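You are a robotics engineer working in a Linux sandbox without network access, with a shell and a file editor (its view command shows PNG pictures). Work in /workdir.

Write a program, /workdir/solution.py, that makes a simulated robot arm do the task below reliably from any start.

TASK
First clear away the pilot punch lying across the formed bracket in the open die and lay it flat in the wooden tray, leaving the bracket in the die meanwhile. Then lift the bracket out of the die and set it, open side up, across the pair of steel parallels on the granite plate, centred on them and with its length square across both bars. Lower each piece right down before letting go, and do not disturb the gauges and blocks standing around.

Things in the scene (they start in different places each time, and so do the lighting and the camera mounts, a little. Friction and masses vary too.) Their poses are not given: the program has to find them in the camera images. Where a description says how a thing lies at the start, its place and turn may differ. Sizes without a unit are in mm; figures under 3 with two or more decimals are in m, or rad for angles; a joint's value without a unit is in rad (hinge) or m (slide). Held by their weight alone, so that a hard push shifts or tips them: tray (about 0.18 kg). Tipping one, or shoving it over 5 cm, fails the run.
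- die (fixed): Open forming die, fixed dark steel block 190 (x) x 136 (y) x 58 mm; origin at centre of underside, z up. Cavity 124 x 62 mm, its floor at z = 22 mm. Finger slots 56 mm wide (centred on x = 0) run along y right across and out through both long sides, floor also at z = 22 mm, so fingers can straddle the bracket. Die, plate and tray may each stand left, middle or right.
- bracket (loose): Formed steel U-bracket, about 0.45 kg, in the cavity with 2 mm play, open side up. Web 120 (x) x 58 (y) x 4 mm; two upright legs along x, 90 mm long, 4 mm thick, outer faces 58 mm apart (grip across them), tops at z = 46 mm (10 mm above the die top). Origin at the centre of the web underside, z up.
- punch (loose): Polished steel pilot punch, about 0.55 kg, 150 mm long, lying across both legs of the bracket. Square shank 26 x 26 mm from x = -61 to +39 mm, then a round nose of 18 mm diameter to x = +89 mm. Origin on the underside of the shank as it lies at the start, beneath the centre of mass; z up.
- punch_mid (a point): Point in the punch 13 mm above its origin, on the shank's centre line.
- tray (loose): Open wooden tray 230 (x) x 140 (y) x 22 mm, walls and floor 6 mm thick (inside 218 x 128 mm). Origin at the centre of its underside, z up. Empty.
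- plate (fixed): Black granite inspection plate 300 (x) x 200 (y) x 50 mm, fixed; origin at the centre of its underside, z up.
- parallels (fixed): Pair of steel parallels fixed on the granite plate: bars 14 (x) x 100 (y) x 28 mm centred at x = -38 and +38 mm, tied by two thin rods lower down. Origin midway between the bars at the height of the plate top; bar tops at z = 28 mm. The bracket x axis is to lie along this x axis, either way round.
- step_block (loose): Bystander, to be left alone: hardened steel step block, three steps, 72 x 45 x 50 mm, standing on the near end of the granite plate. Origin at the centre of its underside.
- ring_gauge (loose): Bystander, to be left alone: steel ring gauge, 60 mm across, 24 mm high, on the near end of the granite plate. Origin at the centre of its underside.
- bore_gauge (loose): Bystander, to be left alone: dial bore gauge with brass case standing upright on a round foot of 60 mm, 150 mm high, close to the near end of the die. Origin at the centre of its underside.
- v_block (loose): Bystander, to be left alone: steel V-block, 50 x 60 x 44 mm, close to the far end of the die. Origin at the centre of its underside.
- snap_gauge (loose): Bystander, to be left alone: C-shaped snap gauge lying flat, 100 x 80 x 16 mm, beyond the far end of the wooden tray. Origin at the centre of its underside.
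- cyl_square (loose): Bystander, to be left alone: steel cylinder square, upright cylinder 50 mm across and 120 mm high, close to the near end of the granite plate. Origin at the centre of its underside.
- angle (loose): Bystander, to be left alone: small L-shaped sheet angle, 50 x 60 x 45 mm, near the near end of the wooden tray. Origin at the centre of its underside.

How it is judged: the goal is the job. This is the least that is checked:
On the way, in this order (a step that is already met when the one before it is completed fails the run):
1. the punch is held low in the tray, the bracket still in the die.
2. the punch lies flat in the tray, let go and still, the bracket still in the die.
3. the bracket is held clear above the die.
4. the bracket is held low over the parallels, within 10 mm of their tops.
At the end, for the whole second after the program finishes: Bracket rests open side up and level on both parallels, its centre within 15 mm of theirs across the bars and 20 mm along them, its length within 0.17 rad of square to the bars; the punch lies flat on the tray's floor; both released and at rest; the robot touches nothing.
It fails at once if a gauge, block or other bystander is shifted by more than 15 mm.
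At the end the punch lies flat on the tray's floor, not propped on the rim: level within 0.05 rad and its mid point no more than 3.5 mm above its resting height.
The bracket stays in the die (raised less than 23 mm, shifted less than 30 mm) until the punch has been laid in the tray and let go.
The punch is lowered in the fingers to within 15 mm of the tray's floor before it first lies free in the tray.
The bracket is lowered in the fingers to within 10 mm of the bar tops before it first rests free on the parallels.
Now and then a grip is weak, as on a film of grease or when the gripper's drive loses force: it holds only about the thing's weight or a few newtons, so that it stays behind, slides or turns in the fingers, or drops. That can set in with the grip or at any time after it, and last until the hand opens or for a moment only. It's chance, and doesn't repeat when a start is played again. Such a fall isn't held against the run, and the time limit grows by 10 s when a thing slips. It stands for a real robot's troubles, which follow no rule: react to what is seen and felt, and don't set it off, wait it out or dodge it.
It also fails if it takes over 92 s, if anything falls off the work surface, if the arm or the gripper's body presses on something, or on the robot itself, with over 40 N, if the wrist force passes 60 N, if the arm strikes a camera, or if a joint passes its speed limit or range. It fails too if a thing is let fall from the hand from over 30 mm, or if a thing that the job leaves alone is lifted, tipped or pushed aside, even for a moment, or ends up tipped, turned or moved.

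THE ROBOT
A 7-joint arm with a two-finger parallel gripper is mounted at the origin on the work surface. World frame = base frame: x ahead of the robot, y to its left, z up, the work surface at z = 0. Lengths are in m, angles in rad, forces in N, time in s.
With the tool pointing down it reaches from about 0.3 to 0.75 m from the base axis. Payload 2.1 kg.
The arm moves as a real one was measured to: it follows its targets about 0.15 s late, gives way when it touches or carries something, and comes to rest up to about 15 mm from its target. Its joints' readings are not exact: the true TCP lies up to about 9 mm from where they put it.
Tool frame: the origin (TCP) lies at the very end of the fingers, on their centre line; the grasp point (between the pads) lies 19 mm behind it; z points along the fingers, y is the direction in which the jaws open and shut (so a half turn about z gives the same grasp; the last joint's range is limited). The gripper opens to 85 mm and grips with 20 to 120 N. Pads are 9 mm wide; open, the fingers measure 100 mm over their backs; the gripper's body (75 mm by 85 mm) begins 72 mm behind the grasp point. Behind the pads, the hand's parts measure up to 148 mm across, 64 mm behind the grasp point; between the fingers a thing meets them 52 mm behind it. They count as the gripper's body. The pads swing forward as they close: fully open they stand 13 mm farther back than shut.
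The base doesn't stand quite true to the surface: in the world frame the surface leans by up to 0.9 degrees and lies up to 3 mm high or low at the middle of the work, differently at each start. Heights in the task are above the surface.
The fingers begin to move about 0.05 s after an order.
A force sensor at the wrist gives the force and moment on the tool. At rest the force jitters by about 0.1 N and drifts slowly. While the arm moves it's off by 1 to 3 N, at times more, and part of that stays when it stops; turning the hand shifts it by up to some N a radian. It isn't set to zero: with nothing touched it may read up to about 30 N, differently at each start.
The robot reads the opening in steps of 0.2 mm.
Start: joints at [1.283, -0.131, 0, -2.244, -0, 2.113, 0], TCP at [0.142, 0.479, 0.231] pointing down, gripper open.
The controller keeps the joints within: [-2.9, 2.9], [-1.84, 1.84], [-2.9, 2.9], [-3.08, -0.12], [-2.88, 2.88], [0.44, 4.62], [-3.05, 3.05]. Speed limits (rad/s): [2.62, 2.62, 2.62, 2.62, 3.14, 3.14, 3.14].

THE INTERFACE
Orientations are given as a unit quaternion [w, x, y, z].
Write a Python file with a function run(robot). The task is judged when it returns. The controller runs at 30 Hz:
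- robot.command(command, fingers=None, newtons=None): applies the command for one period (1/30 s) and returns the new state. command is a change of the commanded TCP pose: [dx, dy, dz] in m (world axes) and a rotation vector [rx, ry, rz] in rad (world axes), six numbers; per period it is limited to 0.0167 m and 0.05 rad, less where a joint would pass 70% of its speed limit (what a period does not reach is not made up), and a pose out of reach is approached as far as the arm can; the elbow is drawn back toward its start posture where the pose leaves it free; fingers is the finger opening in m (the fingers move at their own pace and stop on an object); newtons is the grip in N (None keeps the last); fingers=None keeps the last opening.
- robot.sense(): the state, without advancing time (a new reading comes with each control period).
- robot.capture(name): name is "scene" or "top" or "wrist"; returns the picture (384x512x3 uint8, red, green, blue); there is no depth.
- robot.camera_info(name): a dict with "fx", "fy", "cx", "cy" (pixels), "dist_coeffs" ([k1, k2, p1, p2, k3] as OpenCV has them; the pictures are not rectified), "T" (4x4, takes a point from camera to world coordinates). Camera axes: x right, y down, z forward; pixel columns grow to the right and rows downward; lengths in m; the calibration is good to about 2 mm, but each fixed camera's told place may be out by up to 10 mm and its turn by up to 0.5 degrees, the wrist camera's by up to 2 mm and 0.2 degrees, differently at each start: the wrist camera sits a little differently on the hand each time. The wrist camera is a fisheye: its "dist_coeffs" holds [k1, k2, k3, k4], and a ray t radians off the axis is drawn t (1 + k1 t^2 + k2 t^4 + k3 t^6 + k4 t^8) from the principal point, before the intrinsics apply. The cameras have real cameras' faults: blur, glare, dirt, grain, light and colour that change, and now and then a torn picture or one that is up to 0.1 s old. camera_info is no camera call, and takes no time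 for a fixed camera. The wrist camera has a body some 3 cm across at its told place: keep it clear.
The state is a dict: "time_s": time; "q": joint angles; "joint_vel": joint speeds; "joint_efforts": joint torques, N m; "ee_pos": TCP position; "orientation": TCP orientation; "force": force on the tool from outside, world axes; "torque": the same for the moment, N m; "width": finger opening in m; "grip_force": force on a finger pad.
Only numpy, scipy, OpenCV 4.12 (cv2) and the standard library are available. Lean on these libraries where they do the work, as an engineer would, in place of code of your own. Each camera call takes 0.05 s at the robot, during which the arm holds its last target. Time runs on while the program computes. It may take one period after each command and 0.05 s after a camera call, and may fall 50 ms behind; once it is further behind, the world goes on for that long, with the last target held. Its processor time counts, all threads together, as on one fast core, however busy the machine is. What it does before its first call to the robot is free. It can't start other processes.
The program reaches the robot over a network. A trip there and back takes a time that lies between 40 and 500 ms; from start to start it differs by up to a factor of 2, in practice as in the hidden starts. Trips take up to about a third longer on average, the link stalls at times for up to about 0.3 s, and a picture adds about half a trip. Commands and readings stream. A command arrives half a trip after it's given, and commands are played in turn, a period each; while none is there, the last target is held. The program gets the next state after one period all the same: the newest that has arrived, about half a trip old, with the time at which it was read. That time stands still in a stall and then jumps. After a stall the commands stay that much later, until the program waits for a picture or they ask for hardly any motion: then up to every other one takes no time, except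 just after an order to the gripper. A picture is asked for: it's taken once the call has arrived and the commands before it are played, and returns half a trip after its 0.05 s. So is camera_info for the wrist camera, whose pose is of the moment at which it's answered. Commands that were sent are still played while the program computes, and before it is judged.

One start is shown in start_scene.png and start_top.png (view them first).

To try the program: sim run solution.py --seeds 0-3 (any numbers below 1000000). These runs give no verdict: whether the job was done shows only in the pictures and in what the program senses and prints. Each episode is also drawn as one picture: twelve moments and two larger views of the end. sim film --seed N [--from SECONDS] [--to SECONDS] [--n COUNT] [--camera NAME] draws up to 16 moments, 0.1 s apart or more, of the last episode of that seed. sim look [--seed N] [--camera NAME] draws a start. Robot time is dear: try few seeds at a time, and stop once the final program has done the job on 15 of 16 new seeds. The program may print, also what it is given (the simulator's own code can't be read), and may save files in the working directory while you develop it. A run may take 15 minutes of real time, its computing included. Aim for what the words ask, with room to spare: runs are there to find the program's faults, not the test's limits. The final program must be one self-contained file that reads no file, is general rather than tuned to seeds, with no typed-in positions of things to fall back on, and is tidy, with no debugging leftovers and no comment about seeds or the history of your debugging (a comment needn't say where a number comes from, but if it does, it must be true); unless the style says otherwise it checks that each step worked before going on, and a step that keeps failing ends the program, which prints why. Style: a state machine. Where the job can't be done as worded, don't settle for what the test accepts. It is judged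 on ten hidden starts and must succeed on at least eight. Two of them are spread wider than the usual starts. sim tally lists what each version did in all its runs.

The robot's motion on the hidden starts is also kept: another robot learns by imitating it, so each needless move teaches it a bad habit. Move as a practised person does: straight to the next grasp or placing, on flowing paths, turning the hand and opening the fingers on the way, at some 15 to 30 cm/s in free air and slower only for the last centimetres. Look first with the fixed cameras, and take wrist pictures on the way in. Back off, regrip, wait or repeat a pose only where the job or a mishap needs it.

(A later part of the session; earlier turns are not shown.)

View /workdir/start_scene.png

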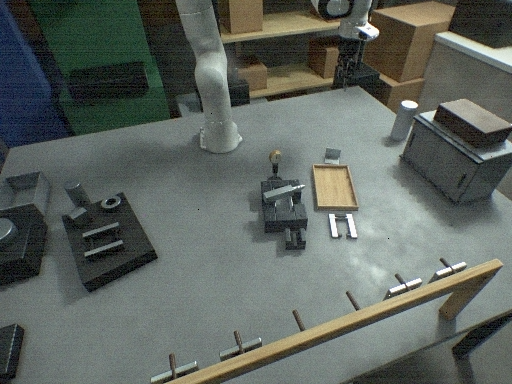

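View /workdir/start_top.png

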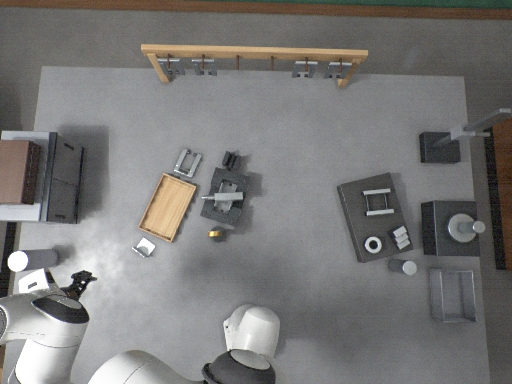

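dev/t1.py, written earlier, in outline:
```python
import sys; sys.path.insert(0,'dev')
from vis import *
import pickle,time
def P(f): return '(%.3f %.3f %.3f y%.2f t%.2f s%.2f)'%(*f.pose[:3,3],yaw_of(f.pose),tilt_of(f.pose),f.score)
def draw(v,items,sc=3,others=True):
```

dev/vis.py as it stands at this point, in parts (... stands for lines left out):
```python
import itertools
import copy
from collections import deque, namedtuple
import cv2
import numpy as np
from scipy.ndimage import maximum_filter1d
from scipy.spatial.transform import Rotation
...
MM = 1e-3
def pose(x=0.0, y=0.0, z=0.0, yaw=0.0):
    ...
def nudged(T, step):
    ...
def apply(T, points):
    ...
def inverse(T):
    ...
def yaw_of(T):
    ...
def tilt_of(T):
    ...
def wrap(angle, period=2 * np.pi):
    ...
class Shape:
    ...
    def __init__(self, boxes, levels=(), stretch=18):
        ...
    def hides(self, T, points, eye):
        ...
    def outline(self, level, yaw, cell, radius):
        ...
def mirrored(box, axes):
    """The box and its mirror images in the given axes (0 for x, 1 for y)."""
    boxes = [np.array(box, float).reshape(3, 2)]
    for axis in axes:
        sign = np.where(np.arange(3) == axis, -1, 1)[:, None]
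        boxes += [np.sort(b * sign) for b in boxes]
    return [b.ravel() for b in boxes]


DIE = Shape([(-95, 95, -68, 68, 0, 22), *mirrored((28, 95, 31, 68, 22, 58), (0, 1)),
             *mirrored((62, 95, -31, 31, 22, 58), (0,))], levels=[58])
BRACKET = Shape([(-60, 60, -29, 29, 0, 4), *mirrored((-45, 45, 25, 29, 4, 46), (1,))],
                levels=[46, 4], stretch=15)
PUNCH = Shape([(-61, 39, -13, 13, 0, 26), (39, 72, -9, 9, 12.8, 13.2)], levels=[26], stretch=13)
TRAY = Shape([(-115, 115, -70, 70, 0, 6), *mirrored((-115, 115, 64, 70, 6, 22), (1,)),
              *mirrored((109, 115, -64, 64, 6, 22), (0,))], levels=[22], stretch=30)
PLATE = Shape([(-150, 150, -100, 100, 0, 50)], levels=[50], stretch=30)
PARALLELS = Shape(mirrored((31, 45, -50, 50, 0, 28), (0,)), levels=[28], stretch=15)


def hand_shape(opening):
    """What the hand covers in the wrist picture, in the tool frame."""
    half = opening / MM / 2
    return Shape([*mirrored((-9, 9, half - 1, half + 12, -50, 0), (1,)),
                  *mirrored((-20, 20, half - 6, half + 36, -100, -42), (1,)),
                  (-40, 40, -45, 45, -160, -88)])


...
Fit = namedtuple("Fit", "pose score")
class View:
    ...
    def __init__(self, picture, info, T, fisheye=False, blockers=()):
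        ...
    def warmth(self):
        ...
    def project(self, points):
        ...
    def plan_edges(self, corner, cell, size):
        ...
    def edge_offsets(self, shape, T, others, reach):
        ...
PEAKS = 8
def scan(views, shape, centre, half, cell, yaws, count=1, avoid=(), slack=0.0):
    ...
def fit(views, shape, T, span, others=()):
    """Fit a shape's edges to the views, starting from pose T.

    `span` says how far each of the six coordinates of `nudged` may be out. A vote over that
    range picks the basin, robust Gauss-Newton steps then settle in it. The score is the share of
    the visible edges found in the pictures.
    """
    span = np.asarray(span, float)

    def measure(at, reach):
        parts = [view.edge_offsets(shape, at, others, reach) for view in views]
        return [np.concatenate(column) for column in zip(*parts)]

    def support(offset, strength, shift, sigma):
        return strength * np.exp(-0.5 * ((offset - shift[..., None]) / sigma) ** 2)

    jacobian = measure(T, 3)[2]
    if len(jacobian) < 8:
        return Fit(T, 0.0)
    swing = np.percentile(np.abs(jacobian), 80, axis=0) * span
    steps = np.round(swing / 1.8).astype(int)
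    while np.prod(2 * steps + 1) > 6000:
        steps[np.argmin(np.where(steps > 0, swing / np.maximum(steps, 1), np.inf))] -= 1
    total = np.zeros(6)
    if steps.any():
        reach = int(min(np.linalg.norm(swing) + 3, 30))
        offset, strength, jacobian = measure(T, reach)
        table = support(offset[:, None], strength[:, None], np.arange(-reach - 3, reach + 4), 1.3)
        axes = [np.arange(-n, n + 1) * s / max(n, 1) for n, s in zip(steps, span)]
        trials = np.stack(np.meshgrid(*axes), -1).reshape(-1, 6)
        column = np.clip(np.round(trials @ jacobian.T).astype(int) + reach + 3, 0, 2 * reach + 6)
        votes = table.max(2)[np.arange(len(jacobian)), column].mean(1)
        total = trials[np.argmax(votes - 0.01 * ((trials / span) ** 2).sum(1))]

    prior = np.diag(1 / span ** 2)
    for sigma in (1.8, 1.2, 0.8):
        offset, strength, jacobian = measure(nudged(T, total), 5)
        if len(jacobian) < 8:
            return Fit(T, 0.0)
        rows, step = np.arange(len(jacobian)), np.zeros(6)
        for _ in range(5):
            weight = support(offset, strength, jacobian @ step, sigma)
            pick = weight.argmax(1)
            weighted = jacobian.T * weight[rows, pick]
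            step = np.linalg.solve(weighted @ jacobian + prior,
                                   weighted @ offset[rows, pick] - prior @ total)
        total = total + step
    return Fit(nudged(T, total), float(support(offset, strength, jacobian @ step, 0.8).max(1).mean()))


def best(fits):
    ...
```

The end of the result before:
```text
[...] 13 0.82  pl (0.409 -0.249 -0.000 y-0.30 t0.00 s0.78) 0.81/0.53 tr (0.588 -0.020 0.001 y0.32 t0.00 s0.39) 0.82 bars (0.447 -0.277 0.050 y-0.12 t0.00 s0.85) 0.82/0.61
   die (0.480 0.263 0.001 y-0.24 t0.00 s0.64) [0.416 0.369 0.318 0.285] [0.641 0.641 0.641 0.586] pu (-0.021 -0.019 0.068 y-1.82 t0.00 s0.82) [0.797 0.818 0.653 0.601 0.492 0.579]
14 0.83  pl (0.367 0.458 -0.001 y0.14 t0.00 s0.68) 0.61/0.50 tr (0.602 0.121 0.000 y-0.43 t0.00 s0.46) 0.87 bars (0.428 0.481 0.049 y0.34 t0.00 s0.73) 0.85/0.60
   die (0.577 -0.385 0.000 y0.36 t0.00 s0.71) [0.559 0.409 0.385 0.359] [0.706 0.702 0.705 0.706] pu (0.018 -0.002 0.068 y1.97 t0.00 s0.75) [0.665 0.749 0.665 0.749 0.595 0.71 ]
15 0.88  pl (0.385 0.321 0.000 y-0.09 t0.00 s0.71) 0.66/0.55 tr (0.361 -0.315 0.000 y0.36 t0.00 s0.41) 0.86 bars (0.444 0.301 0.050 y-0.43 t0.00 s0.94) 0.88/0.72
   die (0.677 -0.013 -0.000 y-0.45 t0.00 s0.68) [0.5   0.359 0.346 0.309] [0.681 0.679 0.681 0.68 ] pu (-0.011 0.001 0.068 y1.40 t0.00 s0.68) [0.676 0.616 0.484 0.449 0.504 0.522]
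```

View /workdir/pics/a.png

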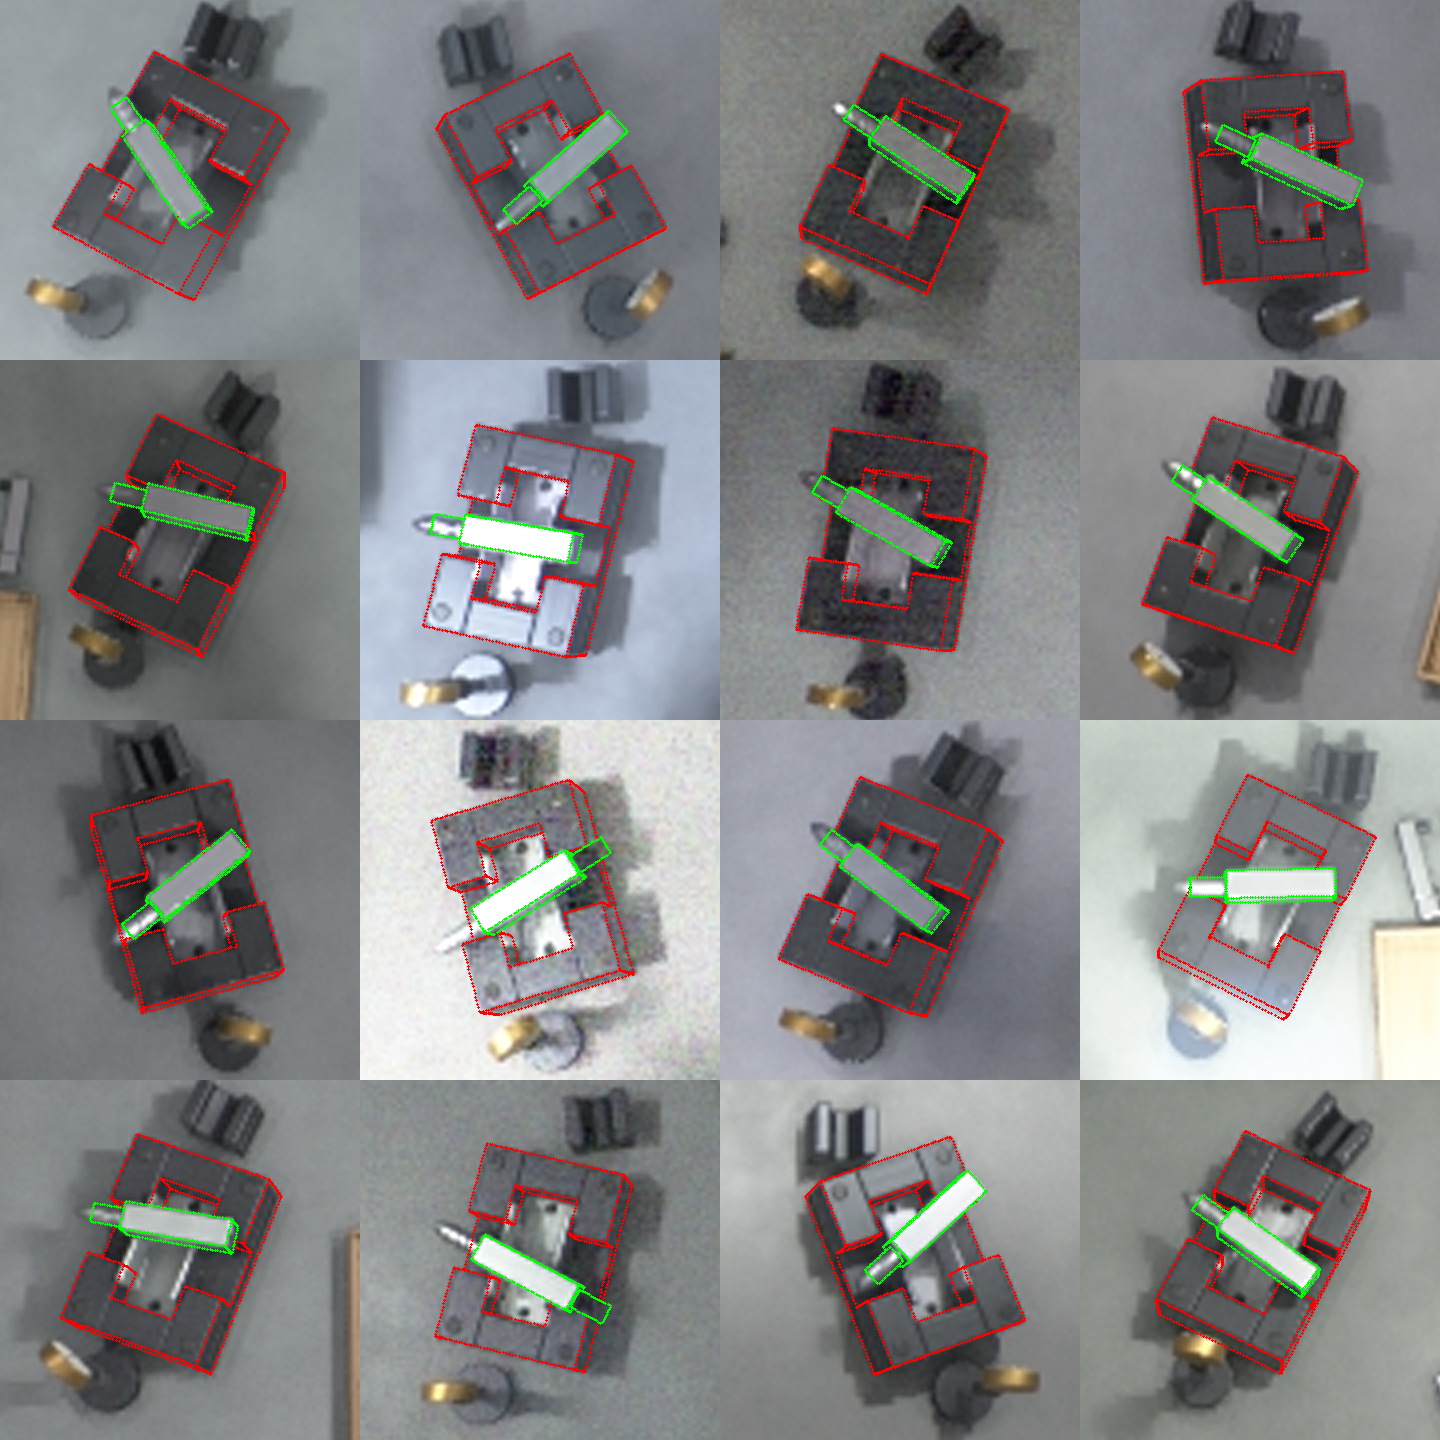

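```bash
cd /workdir; cat > dev/t2.py <<'E'
from t1 import *
ims=[]
for i in range(4):
    d=pickle.load(open(f'data/e{i}.pkl','rb'))
    V=[View(d[c][0],d[c+'_info'],d[c+'_info']['T']) for c in['top','scene']]
    plate,tray,die,bars,punch,inf=survey(V); print(i,P(die),P(punch),P(tray),P(bars))
    for k,(nm,im,info,s0,s1,s2) in enumerate(d['shots']):
        q=s2['orientation'];T=np.eye(4);T[:3,:3]=Rotation.from_quat(q,scalar_first=True).as_matrix();T[:3,3]=s2['ee_pos']
        t=time.time()
        v=View(im,info,info['T'],True,[(hand_shape(s2['width']),T)])
        W=(.028,.028,.016,.015,.015,.06)
        if nm=='die':
            rel=inverse(die.pose)@punch.pose
            f=fit([v],DIE,die.pose,W,[(PUNCH,punch.pose),(BRACKET,die.pose@pose(z=.022))]); t1=time.time()-t
            pp=[fit([v],PUNCH,f.pose@rel@h,(.008,.008,.002,.005,.005,.06)) for h in(np.eye(4),pose(-.022,0,0,np.pi))]
            b=fit([v],BRACKET,f.pose@pose(z=.022),(.002,.002,.002,.005,.005,.03),[(DIE,f.pose),(PUNCH,best(pp).pose)])
            print('  ',P(f),f.pose[:2,2],P(best(pp)),'%.2f'%pp[1].score,P(Fit(inverse(f.pose)@b.pose,b.score)),'%.3f %.3f'%(t1,time.time()-t))
            it=[(DIE,f.pose),(PUNCH,best(pp).pose),(BRACKET,b.pose)]
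        elif nm=='tray':
            f=fit([v],TRAY,tray.pose,W); g=fit([v.warmth()],TRAY,tray.pose,W); print('  tray',P(f),P(g)); it=[(TRAY,f.pose)]
        else:
            f=fit([v],PARALLELS,bars.pose,W); g=fit([v],PLATE,plate.pose,W); print('  bars',P(f),P(g),g.pose[:2,2]); it=[(PARALLELS,f.pose),(PLATE,g.pose)]
        if k in(1,4,5): ims.append(draw(v,it,3)[330:830,480:1060])
cv2.imwrite('pics/a.png',np.vstack([np.hstack(ims[r*3:r*3+3]) for r in range(4)])[:,:,::-1])
E
python3 dev/t2.py
```

View /workdir/pics/a.png

```text
0 (0.544 0.309 0.000 y-0.49 t0.00 s0.55) (0.548 0.310 0.068 y0.61 t0.00 s0.74) (0.598 -0.063 0.001 y-0.51 t0.00 s0.37) (0.515 -0.389 0.049 y-0.16 t0.00 s0.71)
   (0.547 0.306 0.009 y-0.49 t0.02 s0.78) [-0.015 -0.009] (0.546 0.303 0.077 y0.61 t0.02 s0.86) 0.75 (-0.001 0.001 0.022 y0.00 t0.00 s0.72) 0.025 0.042
   (0.546 0.307 0.008 y-0.49 t0.02 s0.73) [-0.013 -0.01 ] (0.545 0.304 0.075 y0.61 t0.02 s0.85) 0.74 (-0.002 0.000 0.022 y0.00 t0.00 s0.71) 0.019 0.035
   (0.546 0.308 0.007 y-0.50 t0.01 s0.68) [-0.01  -0.008] (0.544 0.304 0.075 y0.60 t0.01 s0.78) 0.67 (-0.002 -0.001 0.022 y0.02 t0.00 s0.72) 0.018 0.033
   (0.546 0.305 0.006 y-0.49 t0.00 s0.71) [ 0.002 -0.002] (0.546 0.302 0.074 y0.60 t0.00 s0.75) 0.65 (0.000 0.000 0.022 y0.01 t0.00 s0.67) 0.013 0.030
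  tray (0.601 -0.076 0.002 y-0.50 t0.01 s0.82) (0.603 -0.070 0.010 y-0.50 t0.00 s0.73)
  bars (0.515 -0.400 0.051 y-0.15 t0.01 s0.72) (0.461 -0.419 -0.002 y0.13 t0.00 s0.92) [-0.003  0.002]
1 (0.527 -0.250 0.000 y0.45 t0.00 s0.61) (0.527 -0.256 0.068 y2.27 t0.00 s0.82) (0.610 0.120 0.001 y0.04 t0.00 s0.43) (0.452 0.375 0.050 y0.04 t0.00 s0.80)
   (0.543 -0.275 0.005 y0.44 t0.01 s0.71) [0.005 0.005] (0.542 -0.279 0.072 y2.26 t0.01 s0.80) 0.69 (-0.000 -0.000 0.022 y-0.01 t0.00 s0.79) 0.014 0.029
   (0.543 -0.275 0.004 y0.44 t0.01 s0.66) [-0.004  0.004] (0.542 -0.278 0.070 y2.26 t0.01 s0.78) 0.68 (0.001 0.000 0.021 y-0.01 t0.00 s0.82) 0.015 0.030
   (0.544 -0.273 -0.001 y0.45 t0.01 s0.61) [0.005 0.011] (0.544 -0.280 0.066 y2.27 t0.01 s0.65) 0.53 (-0.000 0.000 0.023 y-0.00 t0.00 s0.81) 0.017 0.033
   (0.543 -0.277 0.002 y0.45 t0.01 s0.71) [-0.008 -0.004] (0.541 -0.281 0.069 y2.27 t0.01 s0.78) 0.71 (0.002 0.001 0.021 y-0.02 t0.00 s0.81) 0.013 0.029
  tray (0.631 0.095 -0.002 y0.04 t0.01 s0.82) (0.630 0.100 0.006 y0.04 t0.01 s0.67)
  bars (0.471 0.375 0.049 y0.05 t0.00 s0.53) (0.408 0.364 -0.002 y-0.06 t0.00 s0.88) [-0.003 -0.002]
2 (0.622 -0.034 0.000 y-0.41 t0.00 s0.66) (0.629 -0.039 0.068 y0.99 t0.00 s0.70) (0.367 0.243 0.000 y-0.35 t0.00 s0.42) (0.433 -0.445 0.049 y-0.12 t0.00 s0.79)
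   (0.622 -0.041 0.003 y-0.41 t0.01 s0.60) [ 0.004 -0.007] (0.628 -0.046 0.070 y0.99 t0.01 s0.79) 0.61 (0.000 -0.000 0.021 y0.01 t0.00 s0.73) 0.015 0.032
   (0.622 -0.040 0.004 y-0.41 t0.01 s0.66) [ 0.003 -0.011] (0.627 -0.045 0.070 y1.00 t0.01 s0.83) 0.68 (0.000 -0.000 0.021 y0.01 t0.00 s0.78) 0.016 0.032
   (0.621 -0.039 0.002 y-0.41 t0.02 s0.69) [-0.001 -0.016] (0.623 -0.050 0.069 y0.99 t0.02 s0.74) 0.58 (0.000 -0.000 0.021 y0.01 t0.00 s0.74) 0.020 0.035
   (0.622 -0.043 0.002 y-0.41 t0.01 s0.67) [-0.012  0.002] (0.628 -0.047 0.069 y1.00 t0.01 s0.81) 0.74 (0.001 0.000 0.022 y-0.00 t0.00 s0.62) 0.012 0.028
  tray (0.370 0.245 0.002 y-0.35 t0.00 s0.67) (0.359 0.244 0.021 y-0.35 t0.00 s0.50)
  bars (0.429 -0.445 0.046 y-0.12 t0.01 s0.63) (0.390 -0.431 -0.009 y-0.27 t0.00 s0.93) [-0.003  0.001]
3 (0.464 -0.435 0.000 y0.09 t0.00 s0.63) (0.468 -0.433 0.068 y1.14 t0.00 s0.64) (0.594 0.039 0.000 y0.01 t0.00 s0.53) (0.450 0.422 0.049 y-0.08 t0.00 s0.87)
   (0.466 -0.440 -0.002 y0.08 t0.01 s0.79) [-0.002 -0.005] (0.470 -0.437 0.066 y1.15 t0.01 s0.81) 0.79 (0.000 0.001 0.022 y-0.00 t0.00 s0.80) 0.027 0.044
   (0.465 -0.439 -0.002 y0.09 t0.01 s0.75) [ 0.001 -0.01 ] (0.469 -0.436 0.066 y1.15 t0.01 s0.82) 0.73 (0.000 0.000 0.022 y-0.01 t0.00 s0.85) 0.025 0.043
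   (0.465 -0.438 -0.003 y0.08 t0.02 s0.74) [ 0.007 -0.015] (0.465 -0.442 0.064 y1.15 t0.02 s0.74) 0.62 (-0.001 0.000 0.023 y-0.00 t0.00 s0.82) 0.017 0.032
   (0.464 -0.441 -0.001 y0.08 t0.01 s0.71) [-0.006  0.01 ] (0.469 -0.437 0.066 y1.14 t0.01 s0.83) 0.71 (0.001 0.001 0.022 y-0.00 t0.00 s0.73) 0.013 0.028
  tray (0.600 0.033 0.023 y0.01 t0.00 s0.70) (0.597 0.037 0.006 y0.01 t0.01 s0.65)
  bars (0.459 0.428 0.053 y-0.08 t0.01 s0.70) (0.406 0.449 -0.006 y-0.20 t0.01 s0.81) [-0.007  0.006]
```

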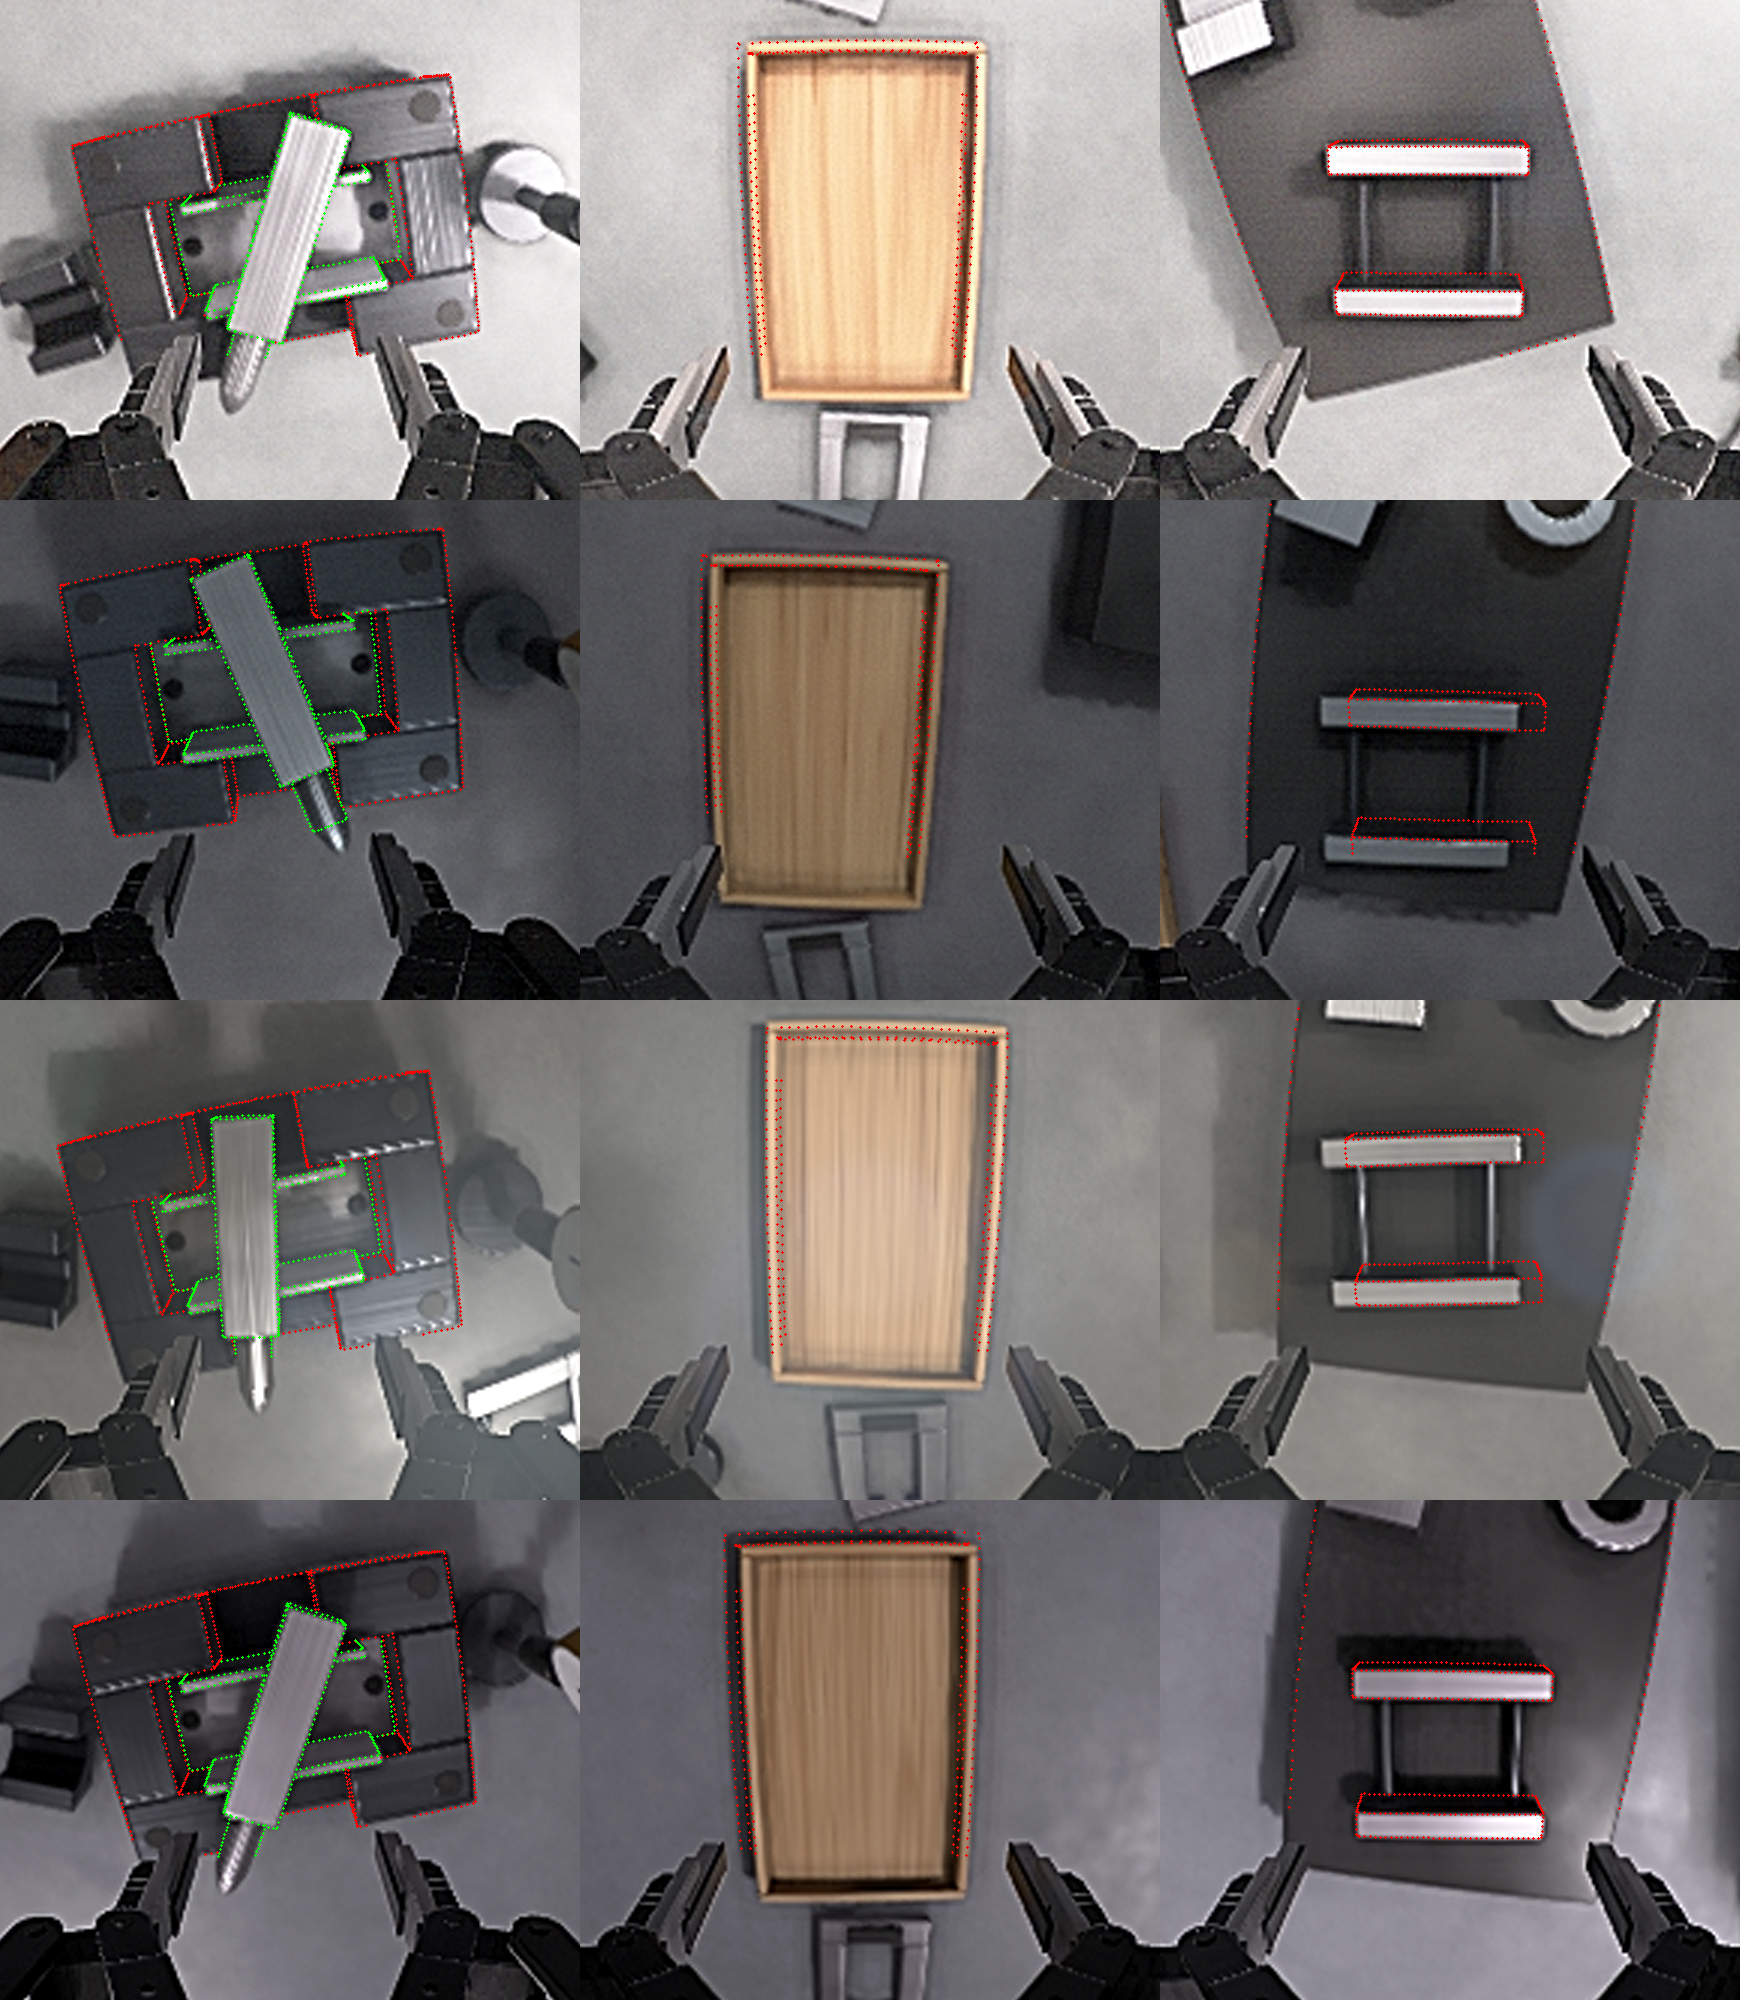

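```bash
cd /workdir; python3 - <<'E'
s=open('dev/vis.py').read()
s=s.replace('''    return Shape([*mirrored((-9, 9, half - 1, half + 12, -50, 0), (1,)),
                  *mirrored((-20, 20, half - 6, half + 36, -100, -42), (1,)),
                  (-40, 40, -45, 45, -160, -88)])''','''    return Shape([*mirrored((-7, 7, half - 1, half + 9, -55, 0), (1,)),
                  *mirrored((-18, 18, half - 2, half + 36, -100, -58), (1,)),
                  (-38, 38, -45, 45, -160, -92)])''')
a=s.index('TRAY = Shape');b=s.index('PLATE = Shape')
s=s[:a]+'TRAY = Shape([(-115, 115, -70, 70, 0, 22)], levels=[22], stretch=30)\n'+s[b:]
s=s.replace('''    jacobian = measure(T, 3)[2]''','''    def shares(jacobian):
        # The few short edges of a long thing count as much as its many long ones.
        level = jacobian[:, :2]
        leverage = (level @ np.linalg.pinv(level.T @ level) * level).sum(1)
        leverage = np.minimum(leverage, 4 * leverage.mean())
        return leverage / leverage.sum()

    jacobian = measure(T, 3)[2]''')
s=s.replace("column].mean(1)","column] @ shares(jacobian)")
s=s.replace("    return Fit(nudged(T, total), float(support(offset, strength, jacobian @ step, 0.8).max(1).mean()))","    found = support(offset, strength, jacobian @ step, 0.8).max(1)\n    return Fit(nudged(T, total), float(found @ shares(jacobian)))")
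open('dev/vis.py','w').write(s)
s=open('dev/t2.py').read()
s=s.replace("f=fit([v],PARALLELS,bars.pose,W); g=fit([v],PLATE,plate.pose,W);","g=fit([v],PLATE,plate.pose,W); pr=g.pose@inverse(plate.pose)@bars.pose; f=fit([v],PARALLELS,pr,(.005,.005,.002,.005,.005,.03)); print('   pred',pr[:3,3]);")
s=s.replace("it=[(TRAY,f.pose)]","it=[(TRAY,g.pose)]").replace("W=(.028,.028,.016","W=(.035,.035,.014")
s=s.replace("        if k in(1,4,5): ims","""        if k in(1,3) and i==0:
            uv=np.stack(np.meshgrid(np.arange(512.),np.arange(384.)),-1).reshape(-1,1,2); n=cv2.fisheye.undistortPoints(uv,v.K,v.D).reshape(-1,2)
            pts=apply(v.T,np.column_stack([n,np.ones(len(n))])*.4); m=v.blockers[0][0].hides(T,pts,v.T[:3,3]).reshape(384,512)
            o=im.copy(); o[m,1]=np.minimum(255,o[m,1].astype(int)+90); cv2.imwrite(f'pics/h{k}.png',cv2.resize(o[190:,60:450,::-1],None,fx=3,fy=3))
        if k in(1,4,5): ims""")
s+="cv2.imwrite('pics/b.png',np.vstack([cv2.imread(f'pics/h{k}.png') for k in(1,3)]))\n"
open('dev/t2.py','w').write(s)
E
python3 dev/t2.py; python3 dev/t1.py | grep -o 'tr .*bars\| pu .*'
```

View /workdir/pics/b.png

```text
0 (0.544 0.309 0.000 y-0.49 t0.00 s0.56) (0.548 0.310 0.068 y0.61 t0.00 s0.69) (0.598 -0.063 0.001 y-0.51 t0.00 s0.66) (0.515 -0.389 0.049 y-0.16 t0.00 s0.70)
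   (0.547 0.306 0.009 y-0.49 t0.02 s0.79) [-0.015 -0.009] (0.546 0.303 0.076 y0.61 t0.02 s0.84) 0.77 (-0.001 0.001 0.022 y0.00 t0.00 s0.74) 0.020 0.037
   (0.546 0.307 0.008 y-0.49 t0.02 s0.73) [-0.013 -0.01 ] (0.545 0.304 0.076 y0.61 t0.02 s0.85) 0.73 (-0.002 0.000 0.022 y0.00 t0.00 s0.73) 0.017 0.032
   (0.546 0.308 0.007 y-0.50 t0.01 s0.66) [-0.007  0.002] (0.544 0.304 0.074 y0.61 t0.01 s0.79) 0.71 (-0.002 -0.001 0.022 y0.01 t0.00 s0.69) 0.036 0.055
   (0.546 0.305 0.006 y-0.49 t0.00 s0.71) [ 0.002 -0.001] (0.546 0.302 0.074 y0.60 t0.00 s0.68) 0.59 (0.000 0.000 0.022 y0.01 t0.00 s0.79) 0.016 0.038
  tray (0.606 -0.079 -0.000 y-0.50 t0.00 s0.97) (0.599 -0.074 -0.008 y-0.50 t0.00 s0.88)
   pred [ 0.516 -0.402  0.048]
  bars (0.515 -0.400 0.050 y-0.15 t0.01 s0.72) (0.461 -0.419 -0.002 y0.13 t0.00 s0.91) [-0.003  0.002]
1 (0.527 -0.250 0.000 y0.45 t0.00 s0.62) (0.527 -0.256 0.068 y2.27 t0.00 s0.72) (0.609 0.120 0.001 y0.04 t0.00 s0.76) (0.452 0.375 0.050 y0.04 t0.00 s0.74)
   (0.543 -0.275 0.005 y0.44 t0.00 s0.66) [0.003 0.004] (0.542 -0.279 0.072 y2.26 t0.00 s0.78) 0.69 (0.001 -0.000 0.021 y-0.01 t0.00 s0.80) 0.020 0.036
   (0.543 -0.275 0.004 y0.44 t0.01 s0.66) [-0.004  0.004] (0.542 -0.278 0.070 y2.26 t0.01 s0.78) 0.69 (0.001 0.000 0.021 y-0.01 t0.00 s0.82) 0.017 0.033
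   (0.543 -0.274 0.003 y0.45 t0.01 s0.64) [-0.011  0.003] (0.541 -0.277 0.069 y2.27 t0.01 s0.76) 0.62 (0.001 -0.000 0.022 y-0.01 t0.00 s0.84) 0.019 0.038
   (0.543 -0.278 0.002 y0.45 t0.01 s0.72) [-0.011 -0.004] (0.541 -0.281 0.069 y2.27 t0.01 s0.79) 0.76 (-0.000 0.001 0.023 y-0.01 t0.00 s0.75) 0.015 0.032
  tray (0.630 0.100 -0.001 y0.03 t0.00 s0.97) (0.629 0.100 0.006 y0.03 t0.00 s0.92)
   pred [0.472 0.362 0.048]
  bars (0.472 0.361 0.049 y0.05 t0.01 s0.68) (0.408 0.364 -0.002 y-0.06 t0.00 s0.82) [-0.003 -0.002]
2 (0.622 -0.034 0.000 y-0.41 t0.00 s0.67) (0.629 -0.039 0.068 y0.99 t0.00 s0.74) (0.363 0.243 0.000 y-0.36 t0.00 s0.70) (0.433 -0.445 0.049 y-0.12 t0.00 s0.74)
   (0.622 -0.041 0.003 y-0.41 t0.01 s0.60) [ 0.004 -0.007] (0.627 -0.046 0.070 y0.99 t0.01 s0.76) 0.67 (0.000 -0.000 0.021 y0.01 t0.00 s0.73) 0.016 0.031
   (0.622 -0.040 0.003 y-0.41 t0.01 s0.65) [ 0.003 -0.01 ] (0.627 -0.045 0.070 y1.00 t0.01 s0.84) 0.69 (0.000 -0.000 0.021 y0.01 t0.00 s0.78) 0.017 0.031
   (0.621 -0.039 0.002 y-0.41 t0.02 s0.71) [ 0.002 -0.018] (0.623 -0.050 0.068 y1.00 t0.02 s0.58) 0.55 (-0.000 -0.000 0.022 y0.02 t0.00 s0.74) 0.018 0.034
   (0.622 -0.043 0.002 y-0.41 t0.01 s0.69) [-0.011  0.002] (0.628 -0.047 0.069 y1.00 t0.01 s0.76) 0.71 (0.001 0.000 0.022 y-0.00 t0.00 s0.59) 0.013 0.030
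  tray (0.366 0.246 0.001 y-0.35 t0.00 s0.96) (0.365 0.246 0.006 y-0.35 t0.00 s0.90)
   pred [ 0.428 -0.459  0.042]
  bars (0.428 -0.458 0.043 y-0.12 t0.01 s0.74) (0.391 -0.431 -0.008 y-0.27 t0.01 s0.91) [-0.005  0.004]
3 (0.464 -0.435 0.000 y0.09 t0.00 s0.65) (0.468 -0.433 0.068 y1.15 t0.00 s0.63) (0.593 0.034 0.000 y0.02 t0.00 s0.79) (0.450 0.422 0.049 y-0.08 t0.00 s0.79)
   (0.466 -0.440 -0.002 y0.08 t0.01 s0.79) [-0.002 -0.005] (0.470 -0.437 0.066 y1.15 t0.01 s0.80) 0.77 (0.000 0.001 0.022 y-0.00 t0.00 s0.82) 0.018 0.035
   (0.465 -0.439 -0.001 y0.08 t0.01 s0.76) [-0.    -0.009] (0.469 -0.436 0.066 y1.15 t0.01 s0.78) 0.71 (0.000 0.000 0.022 y-0.00 t0.00 s0.85) 0.021 0.038
   (0.465 -0.438 -0.003 y0.08 t0.02 s0.76) [ 0.002 -0.015] (0.469 -0.433 0.063 y1.15 t0.02 s0.73) 0.72 (-0.001 0.001 0.023 y-0.00 t0.00 s0.82) 0.025 0.041
   (0.464 -0.441 -0.001 y0.08 t0.01 s0.71) [-0.007  0.011] (0.469 -0.437 0.067 y1.14 t0.01 s0.79) 0.67 (0.001 0.001 0.022 y-0.00 t0.00 s0.73) 0.017 0.034
  tray (0.605 0.034 -0.014 y0.01 t0.00 s0.97) (0.604 0.037 0.007 y0.01 t0.00 s0.94)
   pred [0.462 0.431 0.045]
  bars (0.461 0.428 0.048 y-0.08 t0.01 s0.73) (0.407 0.449 -0.005 y-0.20 t0.01 s0.79) [-0.009  0.009]
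tr (0.598 -0.063 0.001 y-0.51 t0.00 s0.66) 0.89 bars
 pu (0.002 0.000 0.068 y1.11 t0.00 s0.64) [0.64  0.616 0.428 0.406 0.475 0.527]
tr (0.609 0.120 0.001 y0.04 t0.00 s0.76) 0.90 bars
 pu (-0.003 -0.006 0.068 y1.82 t0.00 s0.72) [0.609 0.722 0.498 0.413 0.502 0.505]
tr (0.363 0.243 0.000 y-0.36 t0.00 s0.70) 0.88 bars
 pu (0.008 -0.002 0.068 y1.39 t0.00 s0.74) [0.739 0.661 0.411 0.521 0.51  0.498]
tr (0.593 0.034 0.000 y0.02 t0.00 s0.79) 0.91 bars
 pu (0.005 0.002 0.068 y1.06 t0.00 s0.63) [0.627 0.518 0.496 0.434 0.599 0.435]
tr (0.384 0.328 0.000 y-0.03 t0.00 s0.77) 0.91 bars
 pu (0.018 -0.004 0.068 y1.77 t0.00 s0.76) [0.757 0.711 0.456 0.476 0.529 0.475]
tr (0.472 -0.363 0.000 y-0.27 t0.00 s0.74) 0.91 bars
 pu (0.002 -0.020 0.068 y-1.52 t0.00 s0.72) [0.694 0.716 0.514 0.415 0.578 0.477]
tr (0.499 -0.261 0.001 y0.36 t0.00 s0.66) 0.87 bars
 pu (0.006 -0.023 0.068 y-1.94 t0.00 s0.70) [0.591 0.456 0.693 0.704 0.364 0.552]
tr (0.472 0.132 0.000 y-0.21 t0.00 s0.86) 0.87 bars
 pu (0.005 -0.021 0.068 y-1.86 t0.00 s0.72) [0.699 0.717 0.55  0.49  0.576 0.514]
tr (0.377 -0.390 0.000 y-0.25 t0.00 s0.67) 0.90 bars
 pu (0.004 -0.001 0.068 y1.98 t0.00 s0.71) [0.661 0.708 0.529 0.589 0.58  0.524]
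tr (0.624 0.005 0.000 y-0.44 t0.00 s0.69) 0.84 bars
 pu (-0.001 -0.020 0.068 y-1.30 t0.00 s0.74) [0.737 0.654 0.721 0.642 0.57  0.574]
tr (0.540 0.069 0.001 y-0.17 t0.00 s0.75) 0.92 bars
 pu (0.010 -0.005 0.068 y1.32 t0.00 s0.68) [0.68  0.609 0.569 0.481 0.547 0.497]
tr (0.343 -0.272 -0.000 y0.01 t0.00 s0.51) 0.72 bars
 pu (0.002 0.003 0.068 y2.06 t0.00 s0.75) [0.678 0.746 0.73  0.672 0.376 0.42 ]
tr (0.497 0.134 0.000 y0.04 t0.00 s0.83) 0.91 bars
 pu (0.021 -0.023 0.068 y-1.39 t0.00 s0.70) [0.627 0.704 0.52  0.447 0.628 0.69 ]
tr (0.589 -0.020 0.001 y0.32 t0.00 s0.71) 0.86 bars
 pu (-0.021 -0.019 0.068 y-1.82 t0.00 s0.79) [0.723 0.79  0.573 0.568 0.366 0.493]
tr (0.602 0.121 0.000 y-0.43 t0.00 s0.78) 0.90 bars
 pu (0.018 -0.002 0.068 y1.97 t0.00 s0.70) [0.604 0.701 0.583 0.676 0.497 0.663]
tr (0.360 -0.314 -0.000 y0.36 t0.00 s0.74) 0.89 bars
 pu (-0.011 0.001 0.068 y1.40 t0.00 s0.70) [0.702 0.665 0.559 0.509 0.415 0.453]
```

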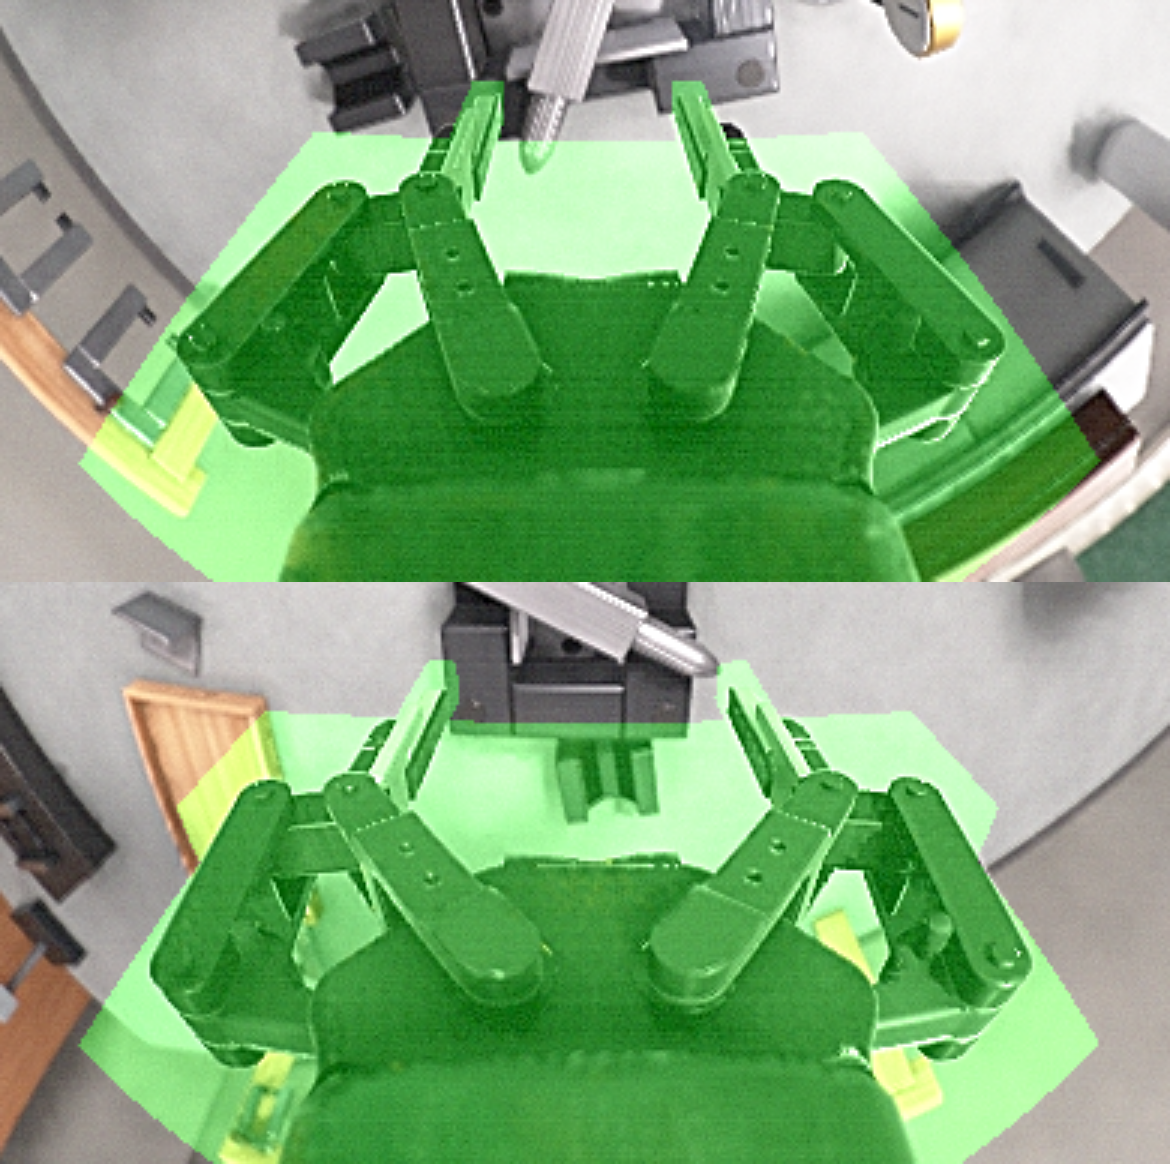

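```bash
cd /workdir; cat > dev/t3.py <<'E'
from t1 import *
ims=[]
for i in range(4):
    d=pickle.load(open(f'data/e{i}.pkl','rb'))
    V=[View(d[c][0],d[c+'_info'],d[c+'_info']['T']) for c in['top','scene']]
    plate,tray,die,bars,punch,inf=survey(V); row=[]
    for k in (1,3):
        nm,im,info,s0,s1,s2=d['shots'][k]
        v=View(im,info,info['T'],True)
        f=fit([v],DIE,die.pose,(.035,.035,.014,.015,.015,.06),[(PUNCH,punch.pose)])
        p=fit([v],PUNCH,f.pose@inverse(die.pose)@punch.pose,(.008,.008,.002,.005,.005,.06)).pose
        X,Y=np.meshgrid(np.arange(-90,110,.25),np.arange(-30,30,.25))
        uv=v.project(apply(p,np.stack([X,Y,0*X+13],-1)*MM)).astype(np.float32)
        o=cv2.remap(im,uv,None,cv2.INTER_CUBIC)
        for x in range(40,100,10): cv2.line(o,((x+90)*4,0),((x+90)*4,60),(255,0,0))
        for y in(-9,9): cv2.line(o,(720,(y+30)*4),(800,(y+30)*4),(255,0,0))
        row.append(o)
    ims.append(np.hstack(row))
cv2.imwrite('pics/a.png',np.vstack(ims)[:,:,::-1])
E
python3 dev/t3.py
```

View /workdir/pics/a.png

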